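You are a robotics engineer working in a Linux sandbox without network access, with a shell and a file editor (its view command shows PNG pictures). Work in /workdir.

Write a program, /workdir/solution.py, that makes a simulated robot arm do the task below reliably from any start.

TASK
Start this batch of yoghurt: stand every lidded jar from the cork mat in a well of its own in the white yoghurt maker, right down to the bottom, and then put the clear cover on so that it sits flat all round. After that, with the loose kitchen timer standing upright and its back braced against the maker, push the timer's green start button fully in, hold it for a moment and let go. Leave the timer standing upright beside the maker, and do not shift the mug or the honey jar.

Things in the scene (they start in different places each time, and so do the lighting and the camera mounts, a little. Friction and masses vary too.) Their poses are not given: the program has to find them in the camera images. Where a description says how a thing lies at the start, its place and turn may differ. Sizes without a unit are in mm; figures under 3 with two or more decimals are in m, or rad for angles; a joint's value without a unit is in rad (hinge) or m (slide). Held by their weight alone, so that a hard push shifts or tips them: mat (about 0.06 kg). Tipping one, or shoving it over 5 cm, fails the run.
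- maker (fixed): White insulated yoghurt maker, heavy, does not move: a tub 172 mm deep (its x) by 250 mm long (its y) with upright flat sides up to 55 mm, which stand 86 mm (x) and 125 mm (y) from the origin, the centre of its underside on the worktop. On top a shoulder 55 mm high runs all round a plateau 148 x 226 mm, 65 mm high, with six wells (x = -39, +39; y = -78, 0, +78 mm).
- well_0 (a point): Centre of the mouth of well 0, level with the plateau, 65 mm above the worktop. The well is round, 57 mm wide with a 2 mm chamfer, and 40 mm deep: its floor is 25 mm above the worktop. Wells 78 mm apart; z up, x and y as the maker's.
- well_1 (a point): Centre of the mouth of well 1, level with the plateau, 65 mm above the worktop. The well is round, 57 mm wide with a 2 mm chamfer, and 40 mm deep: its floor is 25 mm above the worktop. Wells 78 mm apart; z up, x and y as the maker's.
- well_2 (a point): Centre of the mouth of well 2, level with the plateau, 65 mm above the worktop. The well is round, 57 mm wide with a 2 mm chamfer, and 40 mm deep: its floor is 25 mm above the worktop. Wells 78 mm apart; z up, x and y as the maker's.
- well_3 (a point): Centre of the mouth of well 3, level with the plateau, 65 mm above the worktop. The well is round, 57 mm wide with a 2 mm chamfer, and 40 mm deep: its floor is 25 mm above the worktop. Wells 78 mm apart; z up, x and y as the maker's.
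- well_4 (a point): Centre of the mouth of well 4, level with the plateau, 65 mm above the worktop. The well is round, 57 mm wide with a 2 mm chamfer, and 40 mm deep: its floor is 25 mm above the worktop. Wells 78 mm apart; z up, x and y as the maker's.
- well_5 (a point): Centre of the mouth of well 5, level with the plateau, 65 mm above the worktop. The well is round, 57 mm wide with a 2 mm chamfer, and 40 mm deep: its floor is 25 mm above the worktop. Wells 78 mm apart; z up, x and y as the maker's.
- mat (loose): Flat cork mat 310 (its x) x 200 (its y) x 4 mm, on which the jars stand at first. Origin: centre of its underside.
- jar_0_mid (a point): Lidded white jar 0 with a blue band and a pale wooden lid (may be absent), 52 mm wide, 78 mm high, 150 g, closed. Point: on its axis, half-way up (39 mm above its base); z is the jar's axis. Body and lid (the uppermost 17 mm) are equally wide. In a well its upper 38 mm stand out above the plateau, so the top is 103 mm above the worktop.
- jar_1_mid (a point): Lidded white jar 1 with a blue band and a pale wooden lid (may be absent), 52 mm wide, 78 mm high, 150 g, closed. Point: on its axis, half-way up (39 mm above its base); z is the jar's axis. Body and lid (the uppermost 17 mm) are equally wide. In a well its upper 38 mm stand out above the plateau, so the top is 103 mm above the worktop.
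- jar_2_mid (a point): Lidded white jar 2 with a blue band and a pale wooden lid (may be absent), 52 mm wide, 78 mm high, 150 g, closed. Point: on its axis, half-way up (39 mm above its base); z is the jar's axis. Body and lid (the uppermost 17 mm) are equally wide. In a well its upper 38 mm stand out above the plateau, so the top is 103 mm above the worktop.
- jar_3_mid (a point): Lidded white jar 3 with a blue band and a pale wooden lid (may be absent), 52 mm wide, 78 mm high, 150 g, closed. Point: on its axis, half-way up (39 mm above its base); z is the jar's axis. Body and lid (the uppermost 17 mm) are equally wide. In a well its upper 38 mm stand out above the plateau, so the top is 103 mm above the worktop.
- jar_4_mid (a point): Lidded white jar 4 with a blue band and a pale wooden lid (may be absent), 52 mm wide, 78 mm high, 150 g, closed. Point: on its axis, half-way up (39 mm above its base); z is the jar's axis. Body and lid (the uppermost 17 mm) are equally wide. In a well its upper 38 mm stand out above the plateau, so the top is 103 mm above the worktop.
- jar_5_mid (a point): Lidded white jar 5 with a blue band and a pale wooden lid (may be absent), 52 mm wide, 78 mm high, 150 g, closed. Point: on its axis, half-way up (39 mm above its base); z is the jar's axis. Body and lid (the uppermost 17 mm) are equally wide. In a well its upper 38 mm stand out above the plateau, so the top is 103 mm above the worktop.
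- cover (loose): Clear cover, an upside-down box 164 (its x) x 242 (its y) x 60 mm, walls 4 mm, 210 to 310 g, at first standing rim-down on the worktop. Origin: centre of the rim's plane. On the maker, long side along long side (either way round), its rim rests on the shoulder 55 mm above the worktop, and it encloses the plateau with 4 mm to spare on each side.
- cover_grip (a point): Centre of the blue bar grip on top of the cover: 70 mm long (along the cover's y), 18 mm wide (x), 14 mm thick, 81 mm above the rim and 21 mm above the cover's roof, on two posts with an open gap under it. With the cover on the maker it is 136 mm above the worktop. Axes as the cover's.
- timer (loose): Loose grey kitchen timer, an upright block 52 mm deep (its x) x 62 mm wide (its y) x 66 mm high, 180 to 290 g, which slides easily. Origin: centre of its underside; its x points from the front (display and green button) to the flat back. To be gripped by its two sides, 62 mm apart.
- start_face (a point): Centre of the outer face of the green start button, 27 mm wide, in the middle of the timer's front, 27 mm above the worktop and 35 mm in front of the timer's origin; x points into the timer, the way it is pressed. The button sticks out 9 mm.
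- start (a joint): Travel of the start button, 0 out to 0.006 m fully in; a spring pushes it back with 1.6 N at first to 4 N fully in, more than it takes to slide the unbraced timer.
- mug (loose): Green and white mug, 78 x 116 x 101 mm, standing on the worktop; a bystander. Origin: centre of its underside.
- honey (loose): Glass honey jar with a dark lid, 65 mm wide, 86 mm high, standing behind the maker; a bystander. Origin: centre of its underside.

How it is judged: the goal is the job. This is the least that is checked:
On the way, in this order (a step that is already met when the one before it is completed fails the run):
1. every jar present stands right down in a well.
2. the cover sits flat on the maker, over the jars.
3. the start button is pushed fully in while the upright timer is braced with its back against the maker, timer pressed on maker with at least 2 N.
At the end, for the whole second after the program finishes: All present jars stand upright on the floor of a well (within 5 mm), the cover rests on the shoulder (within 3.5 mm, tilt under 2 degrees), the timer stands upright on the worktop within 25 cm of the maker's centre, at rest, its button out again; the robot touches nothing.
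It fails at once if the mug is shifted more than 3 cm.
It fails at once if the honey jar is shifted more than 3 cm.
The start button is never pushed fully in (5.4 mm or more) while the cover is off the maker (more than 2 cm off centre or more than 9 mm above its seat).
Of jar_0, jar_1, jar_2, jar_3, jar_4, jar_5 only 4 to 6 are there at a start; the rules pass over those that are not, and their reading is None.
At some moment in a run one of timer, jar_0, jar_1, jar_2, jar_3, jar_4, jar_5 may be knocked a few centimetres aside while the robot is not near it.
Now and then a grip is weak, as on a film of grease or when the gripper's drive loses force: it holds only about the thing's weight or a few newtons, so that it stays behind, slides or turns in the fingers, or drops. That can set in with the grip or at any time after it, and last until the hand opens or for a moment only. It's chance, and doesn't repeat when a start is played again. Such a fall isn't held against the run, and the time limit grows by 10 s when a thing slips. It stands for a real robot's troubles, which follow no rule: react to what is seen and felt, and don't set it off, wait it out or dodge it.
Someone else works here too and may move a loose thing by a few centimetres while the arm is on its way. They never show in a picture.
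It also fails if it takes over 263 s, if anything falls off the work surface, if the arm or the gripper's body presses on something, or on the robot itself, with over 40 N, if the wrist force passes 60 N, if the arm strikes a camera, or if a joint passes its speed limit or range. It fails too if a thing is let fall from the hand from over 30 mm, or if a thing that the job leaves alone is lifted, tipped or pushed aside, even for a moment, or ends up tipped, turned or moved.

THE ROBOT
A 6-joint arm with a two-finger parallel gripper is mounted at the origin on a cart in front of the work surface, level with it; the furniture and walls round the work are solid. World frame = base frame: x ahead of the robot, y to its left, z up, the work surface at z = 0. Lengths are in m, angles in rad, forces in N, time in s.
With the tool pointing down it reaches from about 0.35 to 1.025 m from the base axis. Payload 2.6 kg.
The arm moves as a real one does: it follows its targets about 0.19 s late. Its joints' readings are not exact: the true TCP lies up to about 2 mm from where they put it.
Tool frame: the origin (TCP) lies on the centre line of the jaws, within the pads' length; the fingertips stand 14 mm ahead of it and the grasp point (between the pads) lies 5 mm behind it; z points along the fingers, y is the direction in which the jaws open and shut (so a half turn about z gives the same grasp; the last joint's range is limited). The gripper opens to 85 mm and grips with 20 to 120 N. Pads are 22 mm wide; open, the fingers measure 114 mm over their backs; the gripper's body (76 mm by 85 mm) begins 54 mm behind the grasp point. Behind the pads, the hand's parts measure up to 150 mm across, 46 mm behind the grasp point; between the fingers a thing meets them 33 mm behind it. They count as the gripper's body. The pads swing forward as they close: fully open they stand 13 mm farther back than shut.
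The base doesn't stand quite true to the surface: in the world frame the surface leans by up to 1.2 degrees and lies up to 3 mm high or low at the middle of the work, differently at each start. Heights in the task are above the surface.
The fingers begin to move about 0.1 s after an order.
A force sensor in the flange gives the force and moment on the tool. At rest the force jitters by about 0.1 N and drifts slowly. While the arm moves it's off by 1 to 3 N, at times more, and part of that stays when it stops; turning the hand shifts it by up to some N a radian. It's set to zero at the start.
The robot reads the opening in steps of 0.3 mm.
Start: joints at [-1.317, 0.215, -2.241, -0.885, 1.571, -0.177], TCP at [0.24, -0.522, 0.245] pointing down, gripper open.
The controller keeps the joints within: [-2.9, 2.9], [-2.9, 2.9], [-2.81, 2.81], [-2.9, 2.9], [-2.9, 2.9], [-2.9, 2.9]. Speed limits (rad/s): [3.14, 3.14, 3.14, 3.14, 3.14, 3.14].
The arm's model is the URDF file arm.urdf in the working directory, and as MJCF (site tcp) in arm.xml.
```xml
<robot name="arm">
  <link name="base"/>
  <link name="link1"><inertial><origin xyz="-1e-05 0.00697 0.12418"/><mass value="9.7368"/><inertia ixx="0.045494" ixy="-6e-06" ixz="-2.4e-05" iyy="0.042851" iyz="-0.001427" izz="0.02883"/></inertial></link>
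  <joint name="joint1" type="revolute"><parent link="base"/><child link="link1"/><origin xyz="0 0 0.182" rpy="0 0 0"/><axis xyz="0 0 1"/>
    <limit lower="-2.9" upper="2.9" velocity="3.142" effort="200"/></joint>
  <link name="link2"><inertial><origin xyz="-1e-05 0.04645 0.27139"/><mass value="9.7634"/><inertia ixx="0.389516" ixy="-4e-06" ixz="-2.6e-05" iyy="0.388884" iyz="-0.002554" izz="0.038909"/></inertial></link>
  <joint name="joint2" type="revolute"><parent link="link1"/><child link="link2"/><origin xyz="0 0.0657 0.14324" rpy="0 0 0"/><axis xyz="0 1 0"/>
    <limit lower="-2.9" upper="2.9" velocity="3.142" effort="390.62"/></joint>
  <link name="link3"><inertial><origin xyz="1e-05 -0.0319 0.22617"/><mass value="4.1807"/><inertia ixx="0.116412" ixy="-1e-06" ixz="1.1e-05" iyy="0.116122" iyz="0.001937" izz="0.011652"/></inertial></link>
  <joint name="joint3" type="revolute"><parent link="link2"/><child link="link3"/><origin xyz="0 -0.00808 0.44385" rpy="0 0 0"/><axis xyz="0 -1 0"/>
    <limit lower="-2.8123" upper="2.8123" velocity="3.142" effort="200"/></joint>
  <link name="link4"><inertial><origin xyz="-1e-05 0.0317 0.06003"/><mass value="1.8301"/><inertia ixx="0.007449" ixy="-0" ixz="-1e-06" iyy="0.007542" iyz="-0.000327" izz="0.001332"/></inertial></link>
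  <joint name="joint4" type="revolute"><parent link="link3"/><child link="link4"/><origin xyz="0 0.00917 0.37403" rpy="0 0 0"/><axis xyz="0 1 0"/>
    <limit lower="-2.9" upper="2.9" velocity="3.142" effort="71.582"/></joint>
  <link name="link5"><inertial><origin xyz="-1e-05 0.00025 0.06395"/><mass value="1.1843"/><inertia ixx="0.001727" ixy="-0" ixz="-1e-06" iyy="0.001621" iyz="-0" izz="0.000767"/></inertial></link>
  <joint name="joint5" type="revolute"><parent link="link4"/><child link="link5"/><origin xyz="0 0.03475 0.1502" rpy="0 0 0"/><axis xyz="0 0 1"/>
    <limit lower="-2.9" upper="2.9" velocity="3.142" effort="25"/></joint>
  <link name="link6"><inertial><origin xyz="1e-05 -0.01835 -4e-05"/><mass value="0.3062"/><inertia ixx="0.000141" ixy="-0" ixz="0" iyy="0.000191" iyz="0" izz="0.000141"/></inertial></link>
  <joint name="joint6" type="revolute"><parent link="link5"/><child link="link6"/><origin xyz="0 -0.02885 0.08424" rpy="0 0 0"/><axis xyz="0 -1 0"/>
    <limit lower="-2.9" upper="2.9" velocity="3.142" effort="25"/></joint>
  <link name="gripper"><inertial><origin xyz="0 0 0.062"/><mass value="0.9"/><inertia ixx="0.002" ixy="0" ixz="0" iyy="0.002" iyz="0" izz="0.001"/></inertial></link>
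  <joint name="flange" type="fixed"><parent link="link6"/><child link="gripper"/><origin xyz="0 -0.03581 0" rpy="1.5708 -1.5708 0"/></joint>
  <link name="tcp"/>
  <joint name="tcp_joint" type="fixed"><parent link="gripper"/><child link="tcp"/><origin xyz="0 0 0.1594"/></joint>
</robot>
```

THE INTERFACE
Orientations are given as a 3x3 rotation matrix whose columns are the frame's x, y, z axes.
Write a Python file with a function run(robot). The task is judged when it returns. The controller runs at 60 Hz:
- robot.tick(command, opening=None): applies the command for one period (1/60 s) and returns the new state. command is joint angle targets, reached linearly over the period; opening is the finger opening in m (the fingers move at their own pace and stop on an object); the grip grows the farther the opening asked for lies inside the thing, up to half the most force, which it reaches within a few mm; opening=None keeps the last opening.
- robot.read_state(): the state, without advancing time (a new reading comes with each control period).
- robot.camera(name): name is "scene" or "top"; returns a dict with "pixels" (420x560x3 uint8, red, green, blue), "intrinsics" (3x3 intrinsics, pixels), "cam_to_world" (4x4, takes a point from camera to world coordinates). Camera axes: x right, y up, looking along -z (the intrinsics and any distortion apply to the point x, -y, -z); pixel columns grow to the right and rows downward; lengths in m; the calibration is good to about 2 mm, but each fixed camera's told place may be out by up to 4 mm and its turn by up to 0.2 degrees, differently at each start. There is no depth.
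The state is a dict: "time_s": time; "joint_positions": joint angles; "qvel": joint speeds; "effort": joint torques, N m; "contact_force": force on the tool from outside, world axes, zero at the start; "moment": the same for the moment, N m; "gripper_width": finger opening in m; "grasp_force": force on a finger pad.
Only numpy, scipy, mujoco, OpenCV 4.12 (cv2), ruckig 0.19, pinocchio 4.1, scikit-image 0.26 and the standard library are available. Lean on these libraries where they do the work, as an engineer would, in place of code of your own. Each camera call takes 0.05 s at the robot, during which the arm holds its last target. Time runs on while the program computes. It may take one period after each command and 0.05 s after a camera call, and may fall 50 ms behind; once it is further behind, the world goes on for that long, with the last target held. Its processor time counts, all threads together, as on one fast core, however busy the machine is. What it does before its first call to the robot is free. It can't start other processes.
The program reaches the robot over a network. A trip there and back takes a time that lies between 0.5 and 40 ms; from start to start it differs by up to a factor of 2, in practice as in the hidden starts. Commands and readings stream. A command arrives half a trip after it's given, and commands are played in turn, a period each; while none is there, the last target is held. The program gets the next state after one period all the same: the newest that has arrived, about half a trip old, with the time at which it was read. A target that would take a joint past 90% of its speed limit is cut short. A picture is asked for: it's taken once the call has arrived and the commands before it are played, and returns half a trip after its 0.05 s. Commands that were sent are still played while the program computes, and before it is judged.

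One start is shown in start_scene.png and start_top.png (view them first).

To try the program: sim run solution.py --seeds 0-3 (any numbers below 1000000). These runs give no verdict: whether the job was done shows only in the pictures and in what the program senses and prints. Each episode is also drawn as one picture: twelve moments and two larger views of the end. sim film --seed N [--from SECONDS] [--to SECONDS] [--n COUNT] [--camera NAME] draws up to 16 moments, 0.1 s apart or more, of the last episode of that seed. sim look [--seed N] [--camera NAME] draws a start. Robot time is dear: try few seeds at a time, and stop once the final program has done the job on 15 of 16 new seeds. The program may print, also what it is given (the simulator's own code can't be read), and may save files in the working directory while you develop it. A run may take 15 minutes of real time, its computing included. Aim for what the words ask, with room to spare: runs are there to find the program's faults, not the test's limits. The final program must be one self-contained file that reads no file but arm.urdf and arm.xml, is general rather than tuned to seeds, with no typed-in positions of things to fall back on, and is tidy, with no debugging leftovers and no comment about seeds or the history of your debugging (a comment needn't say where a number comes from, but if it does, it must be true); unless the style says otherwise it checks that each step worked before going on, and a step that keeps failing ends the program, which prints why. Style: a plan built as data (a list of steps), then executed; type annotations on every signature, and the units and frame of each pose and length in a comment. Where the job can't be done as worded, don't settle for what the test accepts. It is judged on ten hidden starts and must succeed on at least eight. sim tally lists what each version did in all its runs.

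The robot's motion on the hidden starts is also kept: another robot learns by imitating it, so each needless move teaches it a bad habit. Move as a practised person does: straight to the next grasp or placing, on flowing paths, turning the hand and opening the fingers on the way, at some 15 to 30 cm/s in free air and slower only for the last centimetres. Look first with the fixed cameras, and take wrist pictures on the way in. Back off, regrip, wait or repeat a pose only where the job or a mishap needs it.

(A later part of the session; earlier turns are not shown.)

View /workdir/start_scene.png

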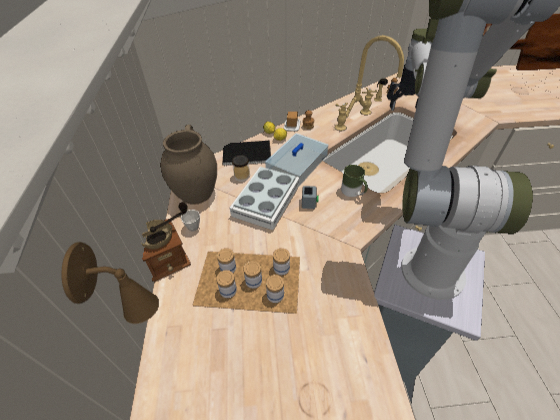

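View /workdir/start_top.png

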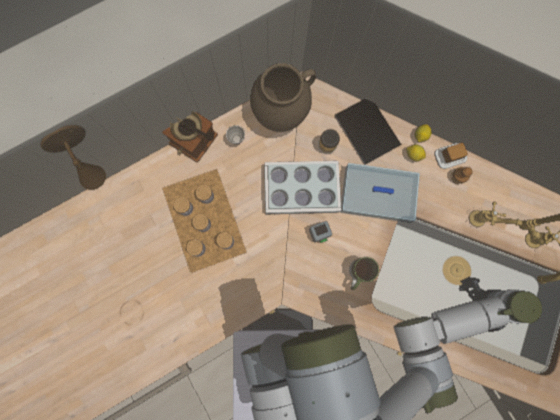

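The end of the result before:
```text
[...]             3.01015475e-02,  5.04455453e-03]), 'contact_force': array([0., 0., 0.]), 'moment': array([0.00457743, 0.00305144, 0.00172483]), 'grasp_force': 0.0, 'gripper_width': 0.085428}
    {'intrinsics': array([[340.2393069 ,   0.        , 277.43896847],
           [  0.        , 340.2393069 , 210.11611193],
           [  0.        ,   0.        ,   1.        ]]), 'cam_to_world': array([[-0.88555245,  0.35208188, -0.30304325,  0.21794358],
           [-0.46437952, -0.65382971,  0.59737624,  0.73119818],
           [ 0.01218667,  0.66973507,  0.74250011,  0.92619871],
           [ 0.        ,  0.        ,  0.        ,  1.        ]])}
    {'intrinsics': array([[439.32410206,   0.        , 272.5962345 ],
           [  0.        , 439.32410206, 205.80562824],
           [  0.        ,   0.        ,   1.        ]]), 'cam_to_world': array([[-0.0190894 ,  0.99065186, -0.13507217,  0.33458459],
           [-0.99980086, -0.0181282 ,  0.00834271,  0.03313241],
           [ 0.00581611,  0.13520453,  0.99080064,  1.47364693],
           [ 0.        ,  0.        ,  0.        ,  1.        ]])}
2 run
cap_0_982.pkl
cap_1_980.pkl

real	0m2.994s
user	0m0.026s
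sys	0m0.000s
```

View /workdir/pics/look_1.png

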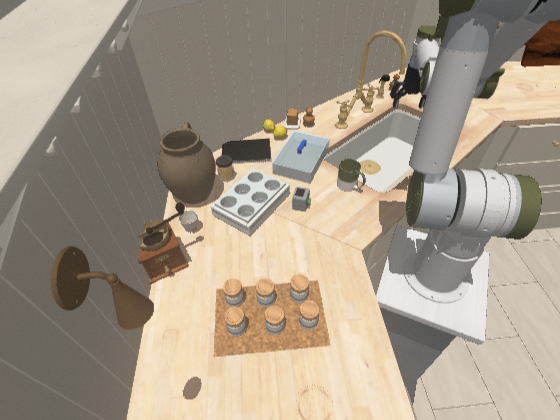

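```bash
cd /workdir; rm data/*; cat > dev/cap.py <<'E'
import numpy as np, pickle, time, os
def run(robot):
    s=robot.read_state()
    d={'state':s}
    for n in ('scene','top'):
        d[n]=robot.camera(n)
    d['top2']=robot.camera('top')
    d['scene2']=robot.camera('scene')
    f=f'data/tmp_{os.getpid()}_{time.time_ns()}.pkl'
    pickle.dump(d,open(f,'wb')); print('FILE',f)
E
cat > dev/capture.sh <<'E'
sim run dev/cap.py --seeds $1 | awk '/^seed/{s=$2; sub(":","",s)} /FILE/{print "mv " $2 " data/s" s ".pkl"}' | sh
E
time sh dev/capture.sh 0-15; ls data pics
cat > dev/mont.py <<'E'
import pickle,cv2,numpy as np
for cam,box in (('top',(110,50,470,320)),('scene',(100,100,420,380))):
  for k in range(2):
    ims=[]
    for s in range(8*k,8*k+8):
        d=pickle.load(open(f'data/s{s}.pkl','rb'))
        im=d[cam]['pixels'][box[1]:box[3],box[0]:box[2],::-1]
        im=cv2.resize(im,None,fx=1.4,fy=1.4,interpolation=cv2.INTER_CUBIC); cv2.putText(im,str(s),(5,25),0,.8,(0,0,255),2)
        ims.append(im)
    cv2.imwrite(f'dev/m_{cam}{k}.png',np.vstack([np.hstack(ims[:4]),np.hstack(ims[4:])]))
E
python dev/mont.py
```

View /workdir/dev/m_top0.png

View /workdir/dev/m_top1.png

View /workdir/dev/m_scene0.png

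```text
data:
s0.pkl
s1.pkl
s10.pkl
s11.pkl
s12.pkl
s13.pkl
s14.pkl
s15.pkl
s2.pkl
s3.pkl
s4.pkl
s5.pkl
s6.pkl
s7.pkl
s8.pkl
s9.pkl

pics:
look_1.png
look_2.png
look_3.png
look_4.png

real	0m30.125s
user	0m0.063s
sys	0m0.019s
```

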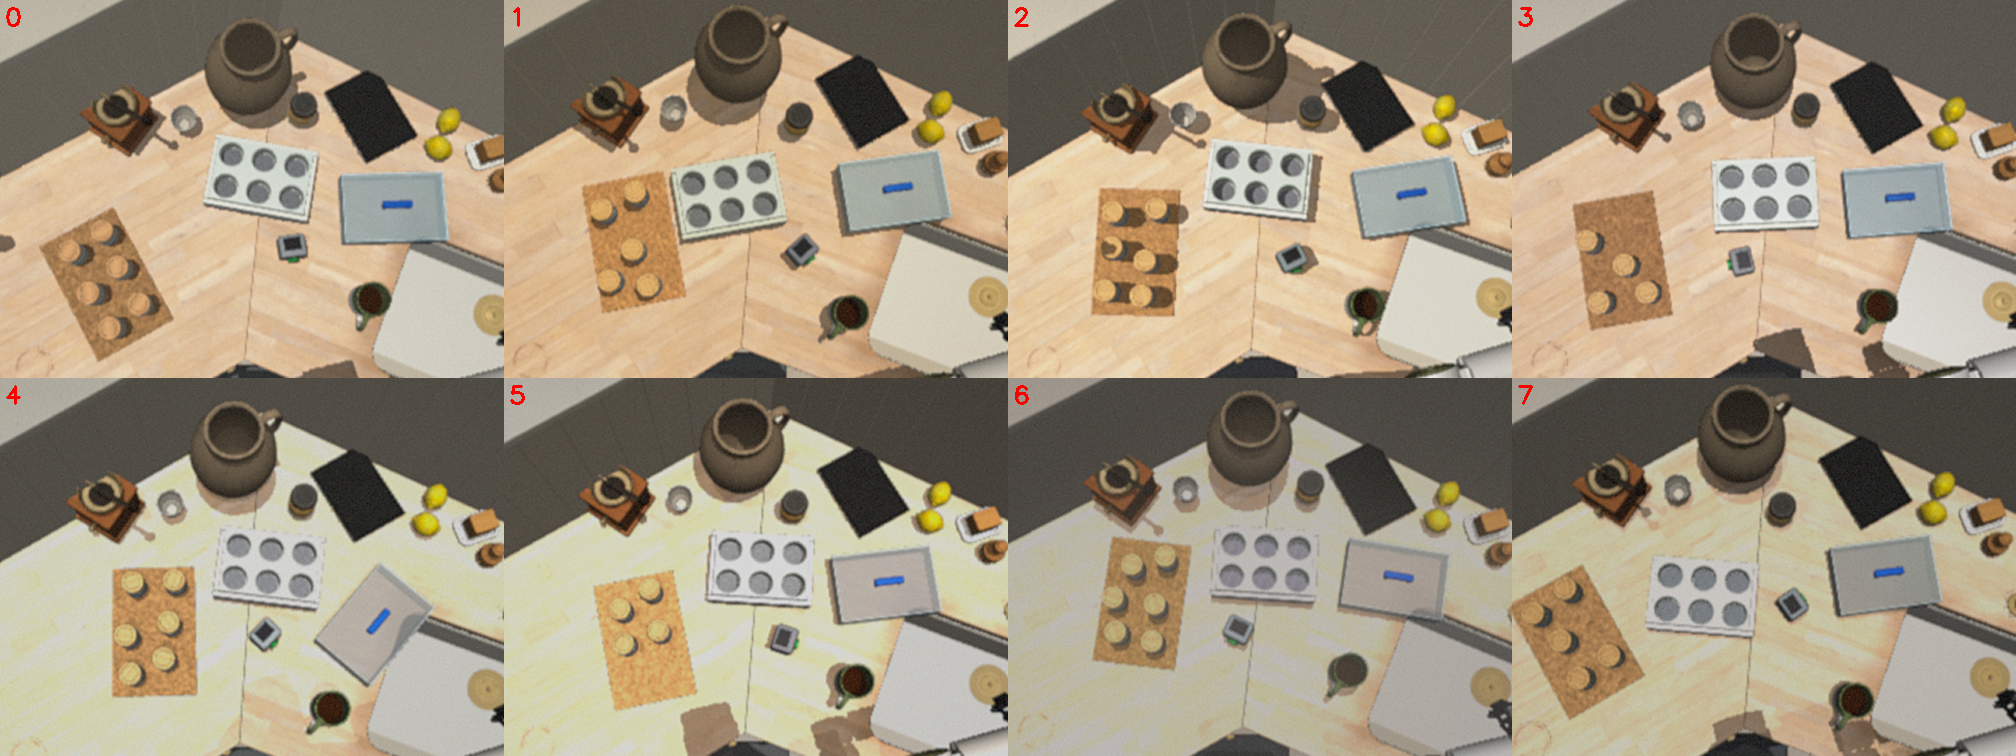

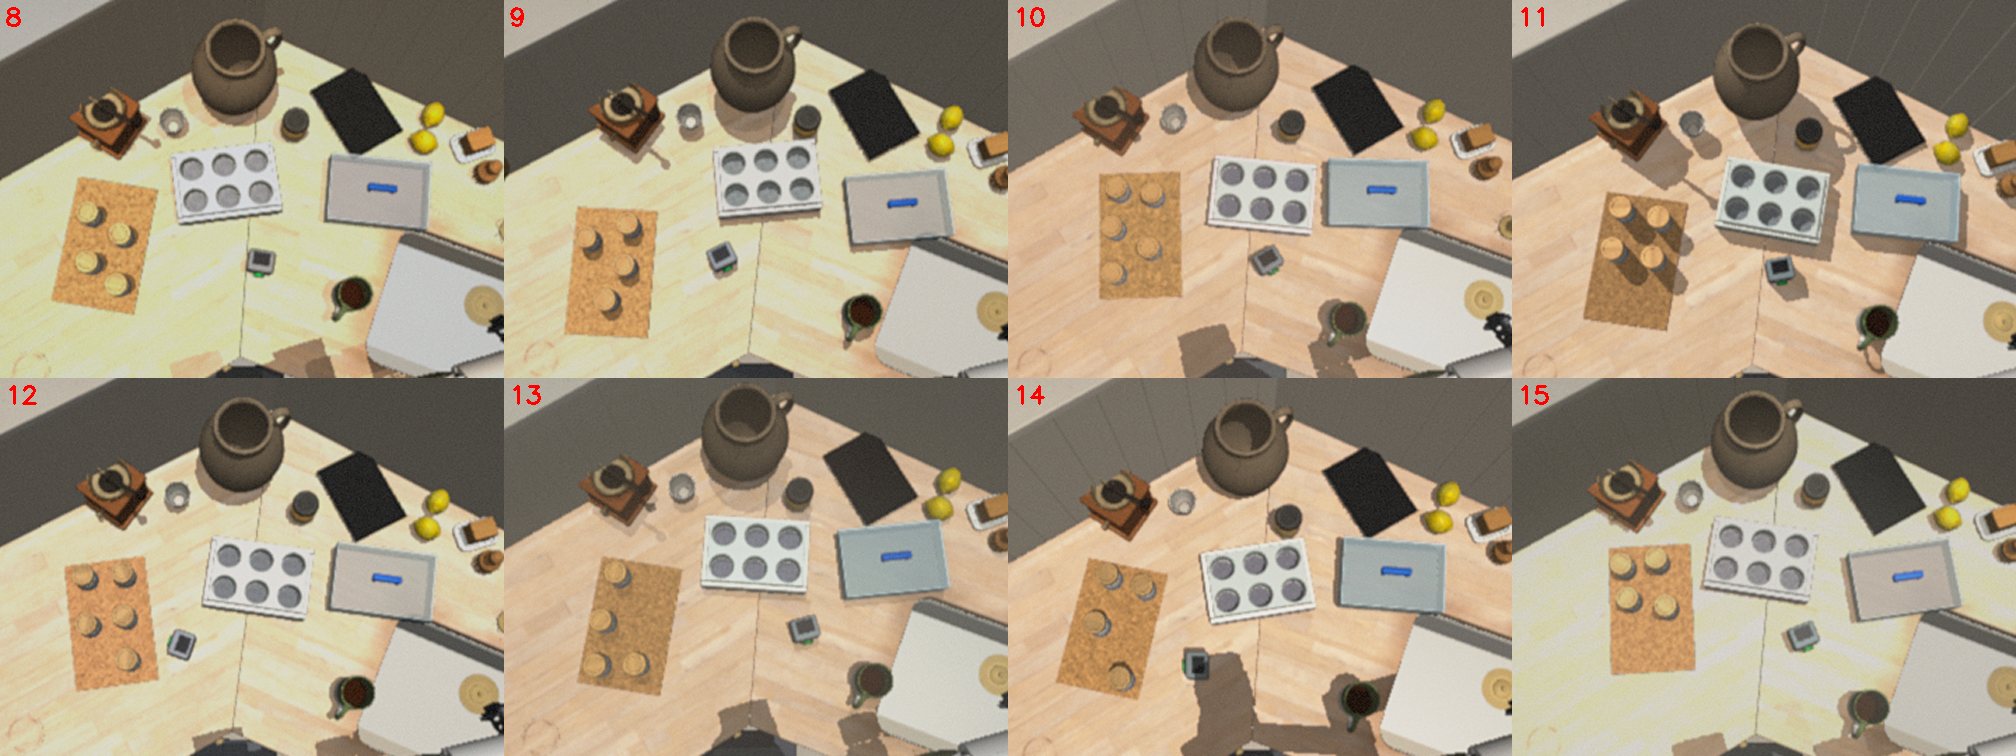

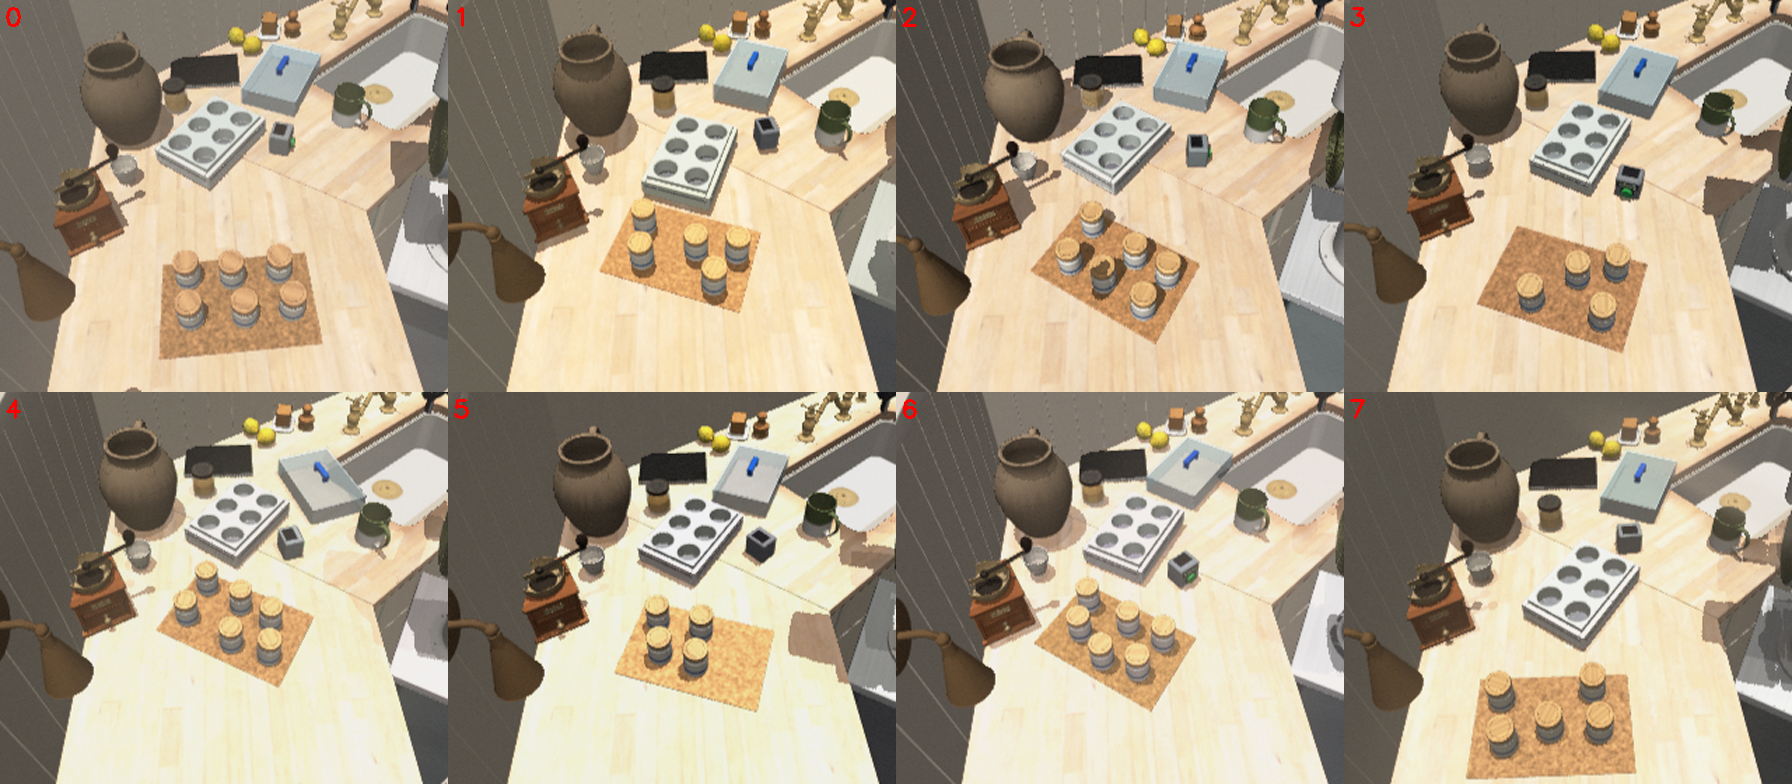

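```bash
cd /workdir; cat > dev/zoom.py <<'E'
import pickle,cv2,numpy as np,sys
rows=[]
for s in sys.argv[1:]:
    d=pickle.load(open(f'data/s{s}.pkl','rb'))
    a=d['top']['pixels'][130:290,140:370,::-1]; b=d['scene']['pixels'][160:320,150:380,::-1]
    rows.append(np.hstack([cv2.resize(x,None,fx=4,fy=4,interpolation=cv2.INTER_NEAREST) for x in (a,b)]))
    print((d['top']['pixels'].astype(float)-d['top2']['pixels']).std(),(d['scene']['pixels'].astype(float)-d['scene2']['pixels']).std())
cv2.imwrite('dev/z.png',np.vstack(rows))
E
python dev/zoom.py 2 13; python - <<'E'
import pickle,numpy as np
for s in range(16):
    d=pickle.load(open(f'/workdir/data/s{s}.pkl','rb'))
    print(s,d['top']['intrinsics'][[0,0,1],[0,2,2]].round(1),d['top']['cam_to_world'][:3,3].round(3),d['scene']['cam_to_world'][:3,3].round(3))
E
```

View /workdir/dev/z.png

```text
3.2631167711669136 1.997836394327751
3.2629827386422265 2.011833890532103
0 [439.3 272.6 205.8] [0.308 0.027 1.476] [0.188 0.702 0.927]
1 [439.3 272.6 205.8] [0.335 0.033 1.474] [0.218 0.731 0.926]
2 [439.3 272.6 205.8] [0.289 0.004 1.495] [0.18  0.698 0.935]
3 [439.3 272.6 205.8] [0.281 0.016 1.485] [0.174 0.716 0.926]
4 [439.3 272.6 205.8] [0.329 0.035 1.473] [0.21  0.736 0.946]
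5 [439.3 272.6 205.8] [0.286 0.005 1.496] [0.194 0.723 0.93 ]
6 [439.3 272.6 205.8] [0.316 0.006 1.502] [0.218 0.735 0.952]
7 [439.3 272.6 205.8] [0.298 0.018 1.466] [0.165 0.702 0.924]
8 [439.3 272.6 205.8] [0.295 0.04  1.488] [0.178 0.732 0.94 ]
9 [439.3 272.6 205.8] [0.302 0.035 1.496] [0.197 0.75  0.917]
10 [439.3 272.6 205.8] [0.319 0.017 1.505] [0.187 0.725 0.928]
11 [439.3 272.6 205.8] [0.276 0.039 1.462] [0.168 0.742 0.929]
12 [439.3 272.6 205.8] [0.272 0.037 1.497] [0.192 0.735 0.924]
13 [439.3 272.6 205.8] [0.327 0.008 1.478] [0.203 0.724 0.928]
14 [439.3 272.6 205.8] [0.272 0.036 1.465] [0.185 0.733 0.908]
15 [439.3 272.6 205.8] [ 0.283 -0.007  1.462] [0.166 0.711 0.923]
```

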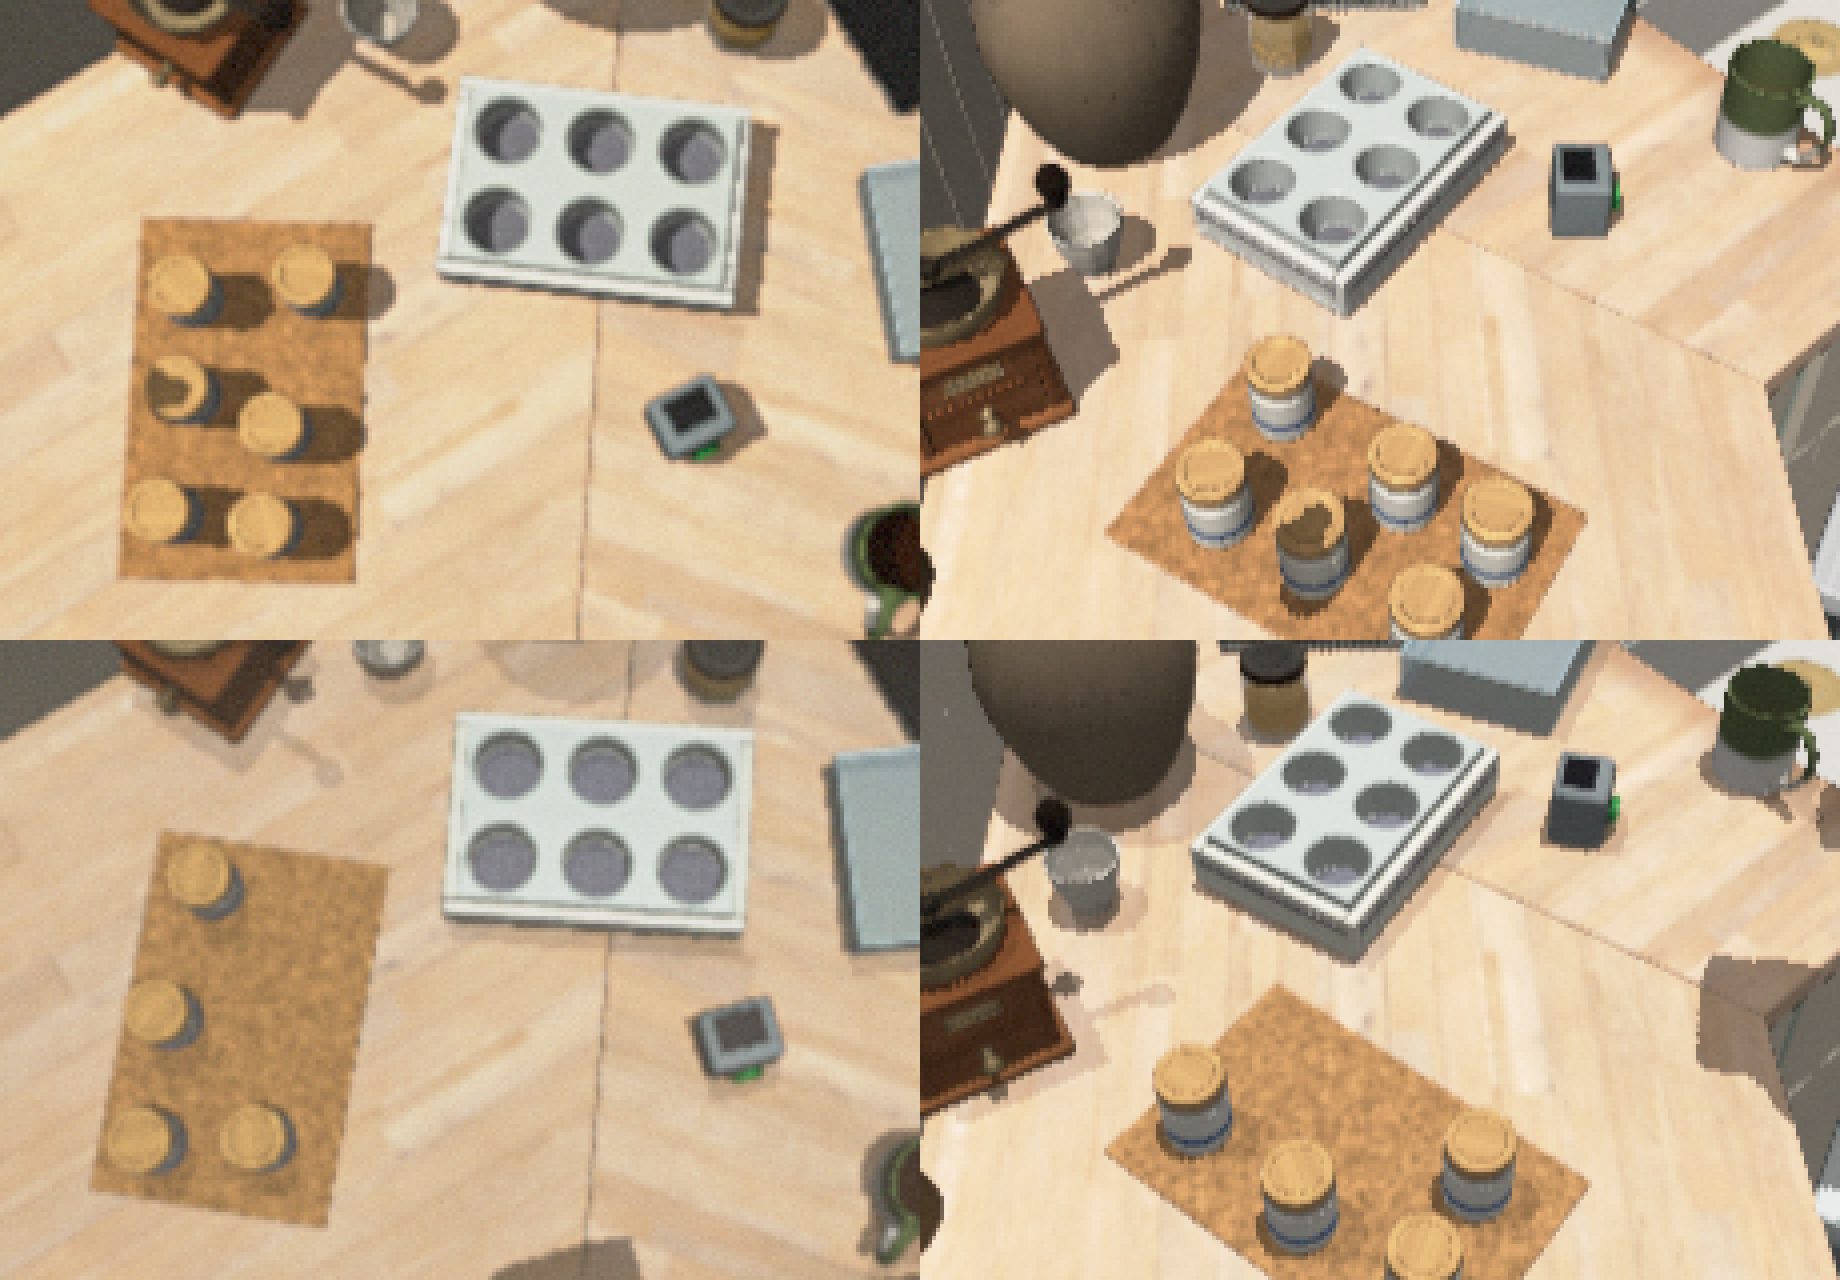

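```bash
cd /workdir; sh dev/capture.sh 16-39; cat > dev/mont2.py <<'E'
import pickle,cv2,numpy as np
ims=[]
for s in range(16,40):
    d=pickle.load(open(f'data/s{s}.pkl','rb'))
    im=d['top']['pixels'][80:320,120:450,::-1].copy(); cv2.putText(im,str(s),(5,25),0,.8,(0,0,255),2)
    ims.append(im)
cv2.imwrite('dev/z.png',np.vstack([np.hstack(ims[i:i+6]) for i in range(0,24,6)]))
ims=[]
for s in range(40):
    d=pickle.load(open(f'data/s{s}.pkl','rb'))
    p=d['top']['pixels'].astype(int); g=p[...,1]-np.maximum(p[...,0],p[...,2]); g=cv2.blur(g.astype(np.float32),(2,2))
    v,u=np.unravel_index(g.argmax(),g.shape); 
    a=d['top']['pixels'][max(v-24,0):v+16,max(u-20,0):u+20,::-1]
    ims.append(cv2.resize(a,(240,240),interpolation=cv2.INTER_CUBIC)); print(s,g.max(),end='; ')
cv2.imwrite('dev/z2.png',np.vstack([np.hstack(ims[i:i+8]) for i in range(0,40,8)]))
E
python dev/mont2.py
```

View /workdir/dev/z.png

View /workdir/dev/z2.png

```text
0 67.25; 1 64.75; 2 55.25; 3 73.25; 4 78.75; 5 76.5; 6 58.25; 7 39.25; 8 93.25; 9 73.5; 10 57.0; 11 46.0; 12 54.75; 13 53.5; 14 59.5; 15 71.5; 16 61.25; 17 64.25; 18 46.75; 19 61.0; 20 34.0; 21 60.75; 22 82.5; 23 42.75; 24 78.25; 25 31.75; 26 57.25; 27 35.75; 28 61.75; 29 70.25; 30 47.75; 31 54.5; 32 37.25; 33 67.25; 34 63.75; 35 53.75; 36 66.0; 37 50.75; 38 31.75; 39 67.25;
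```

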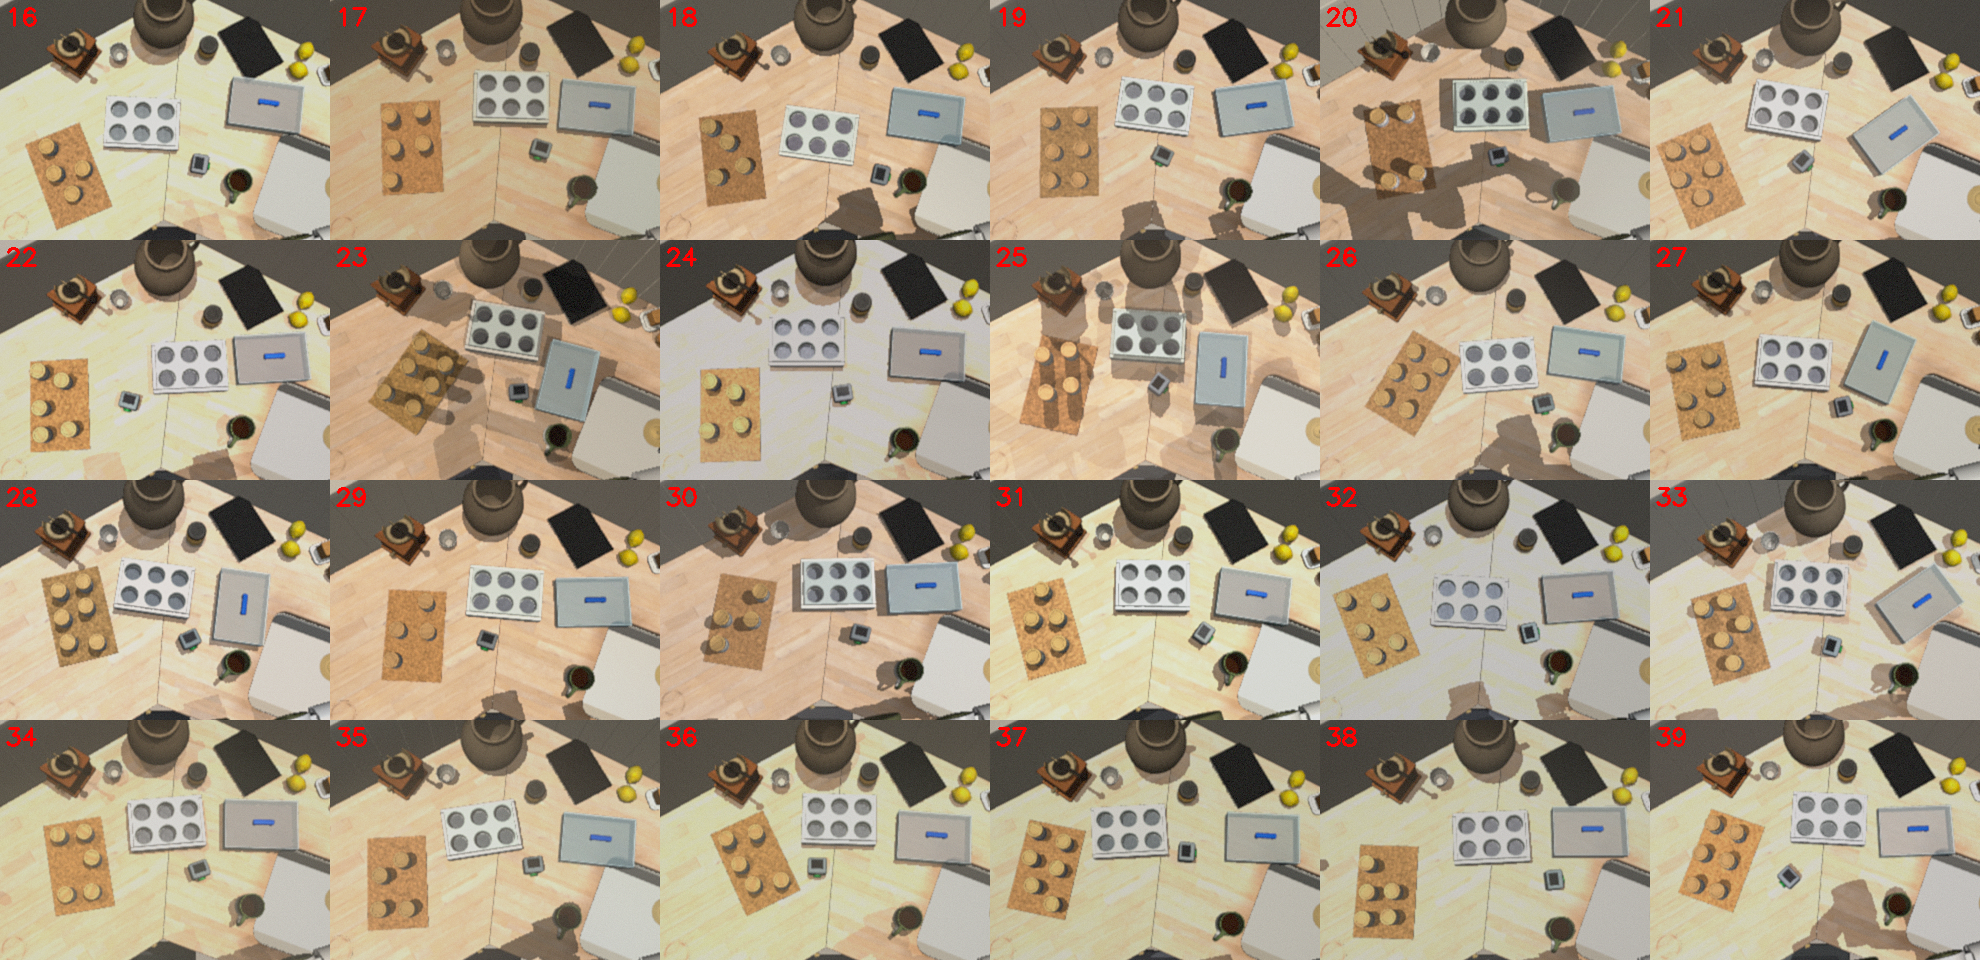

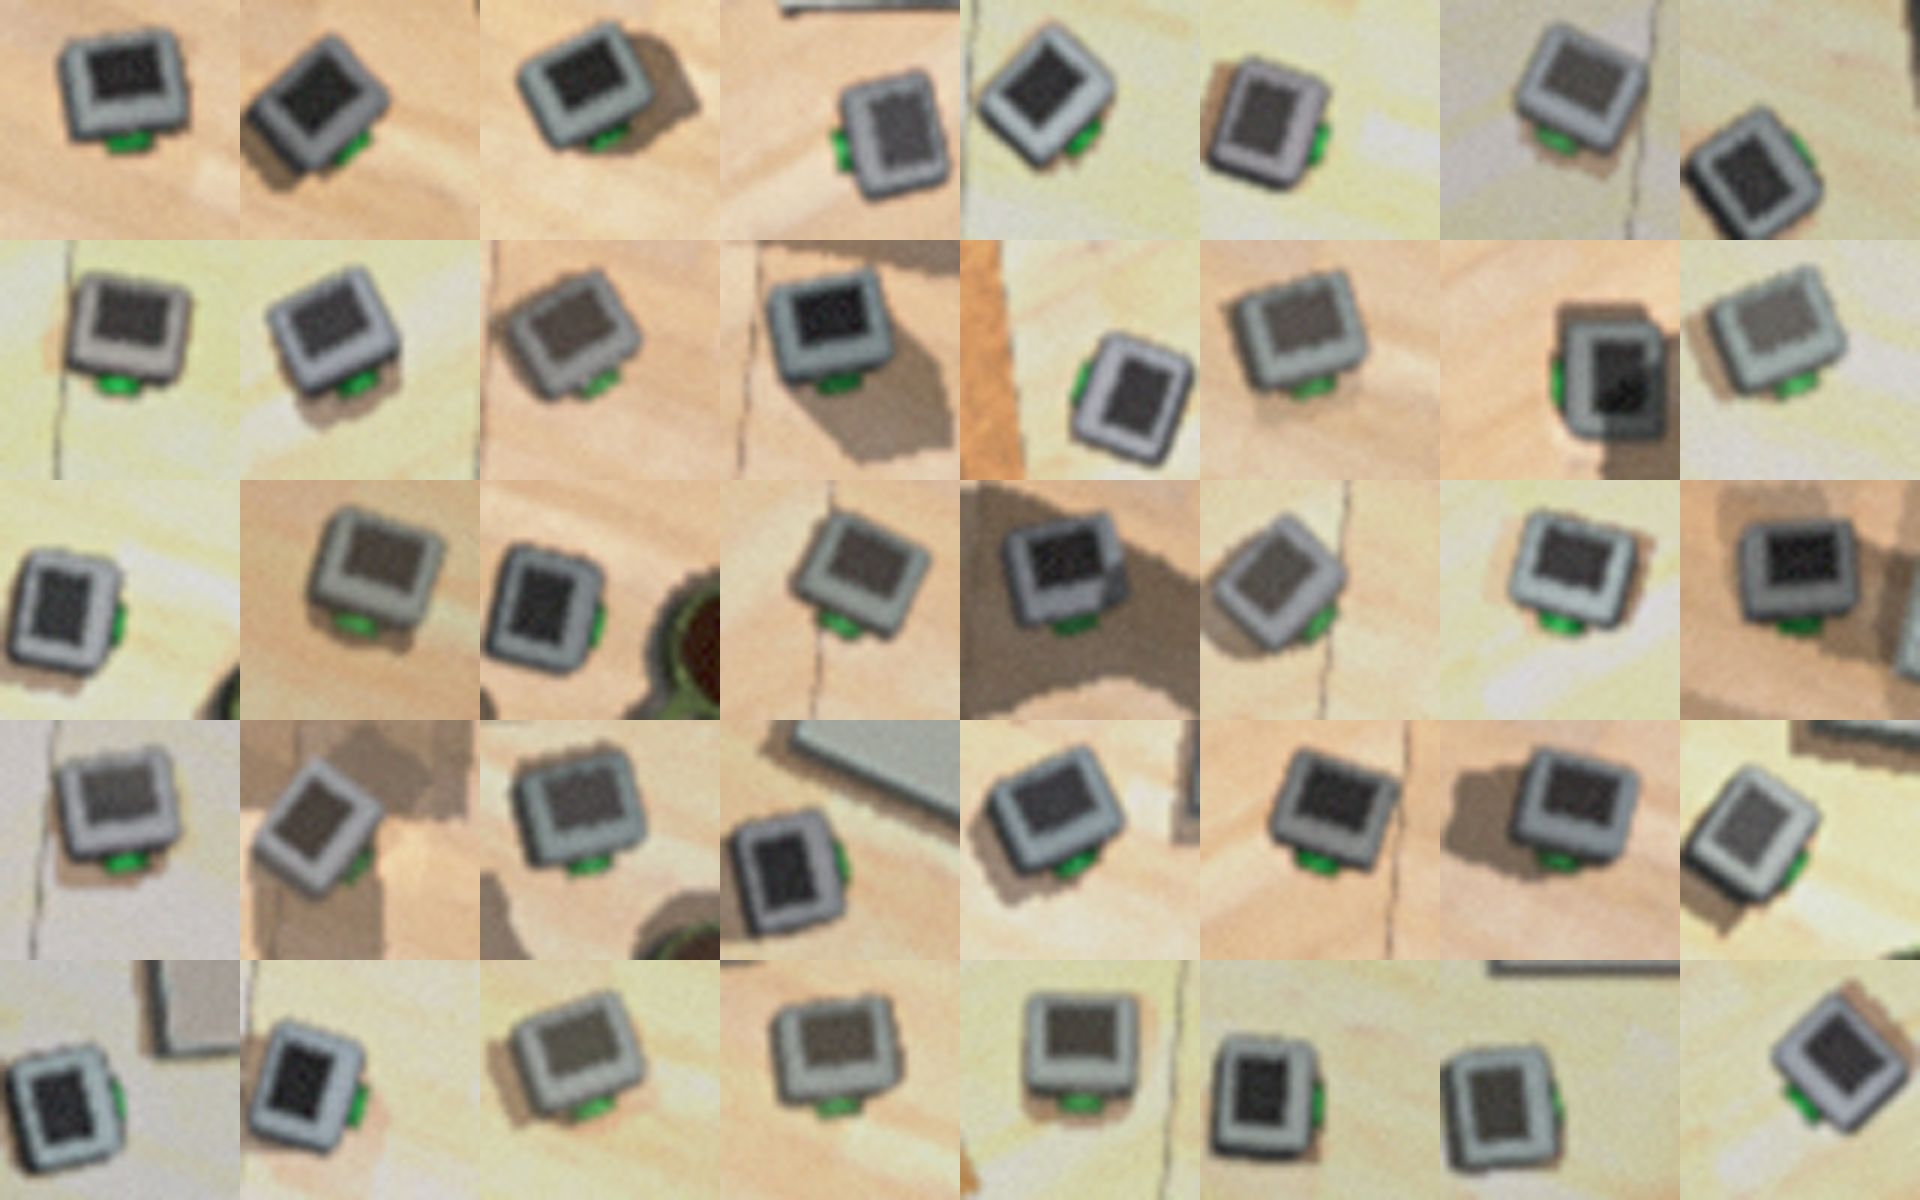

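```bash
cd /workdir; python - <<'E'
import pickle,cv2,numpy as np
rows=[]
for ss in ((0,7,20),(23,25,29)):
  r1=[];r2=[]
  for s in ss:
    d=pickle.load(open(f'data/s{s}.pkl','rb'))
    for cam,r in (('scene',r1),('top',r2)):
        p=d[cam]['pixels'].astype(np.float32); w=(p[...,0]-p[...,2])/(p.sum(2)+20)
        m=cv2.blur(((w>0.2)&(p[...,1]>0.55*p[...,0])).astype(np.float32),(45,45)); m[:, :130]=0; m[:,330:]=0; m[:170]=0
        v,u=np.unravel_index(m.argmax(),m.shape)
        r.append(cv2.resize(d[cam]['pixels'][v-32:v+28,u-45:u+45,::-1],None,fx=7,fy=7,interpolation=cv2.INTER_CUBIC))
  rows+= [np.hstack(r1),np.hstack(r2)]
cv2.imwrite('dev/z.png',np.vstack(rows))
E
```

View /workdir/dev/z.png

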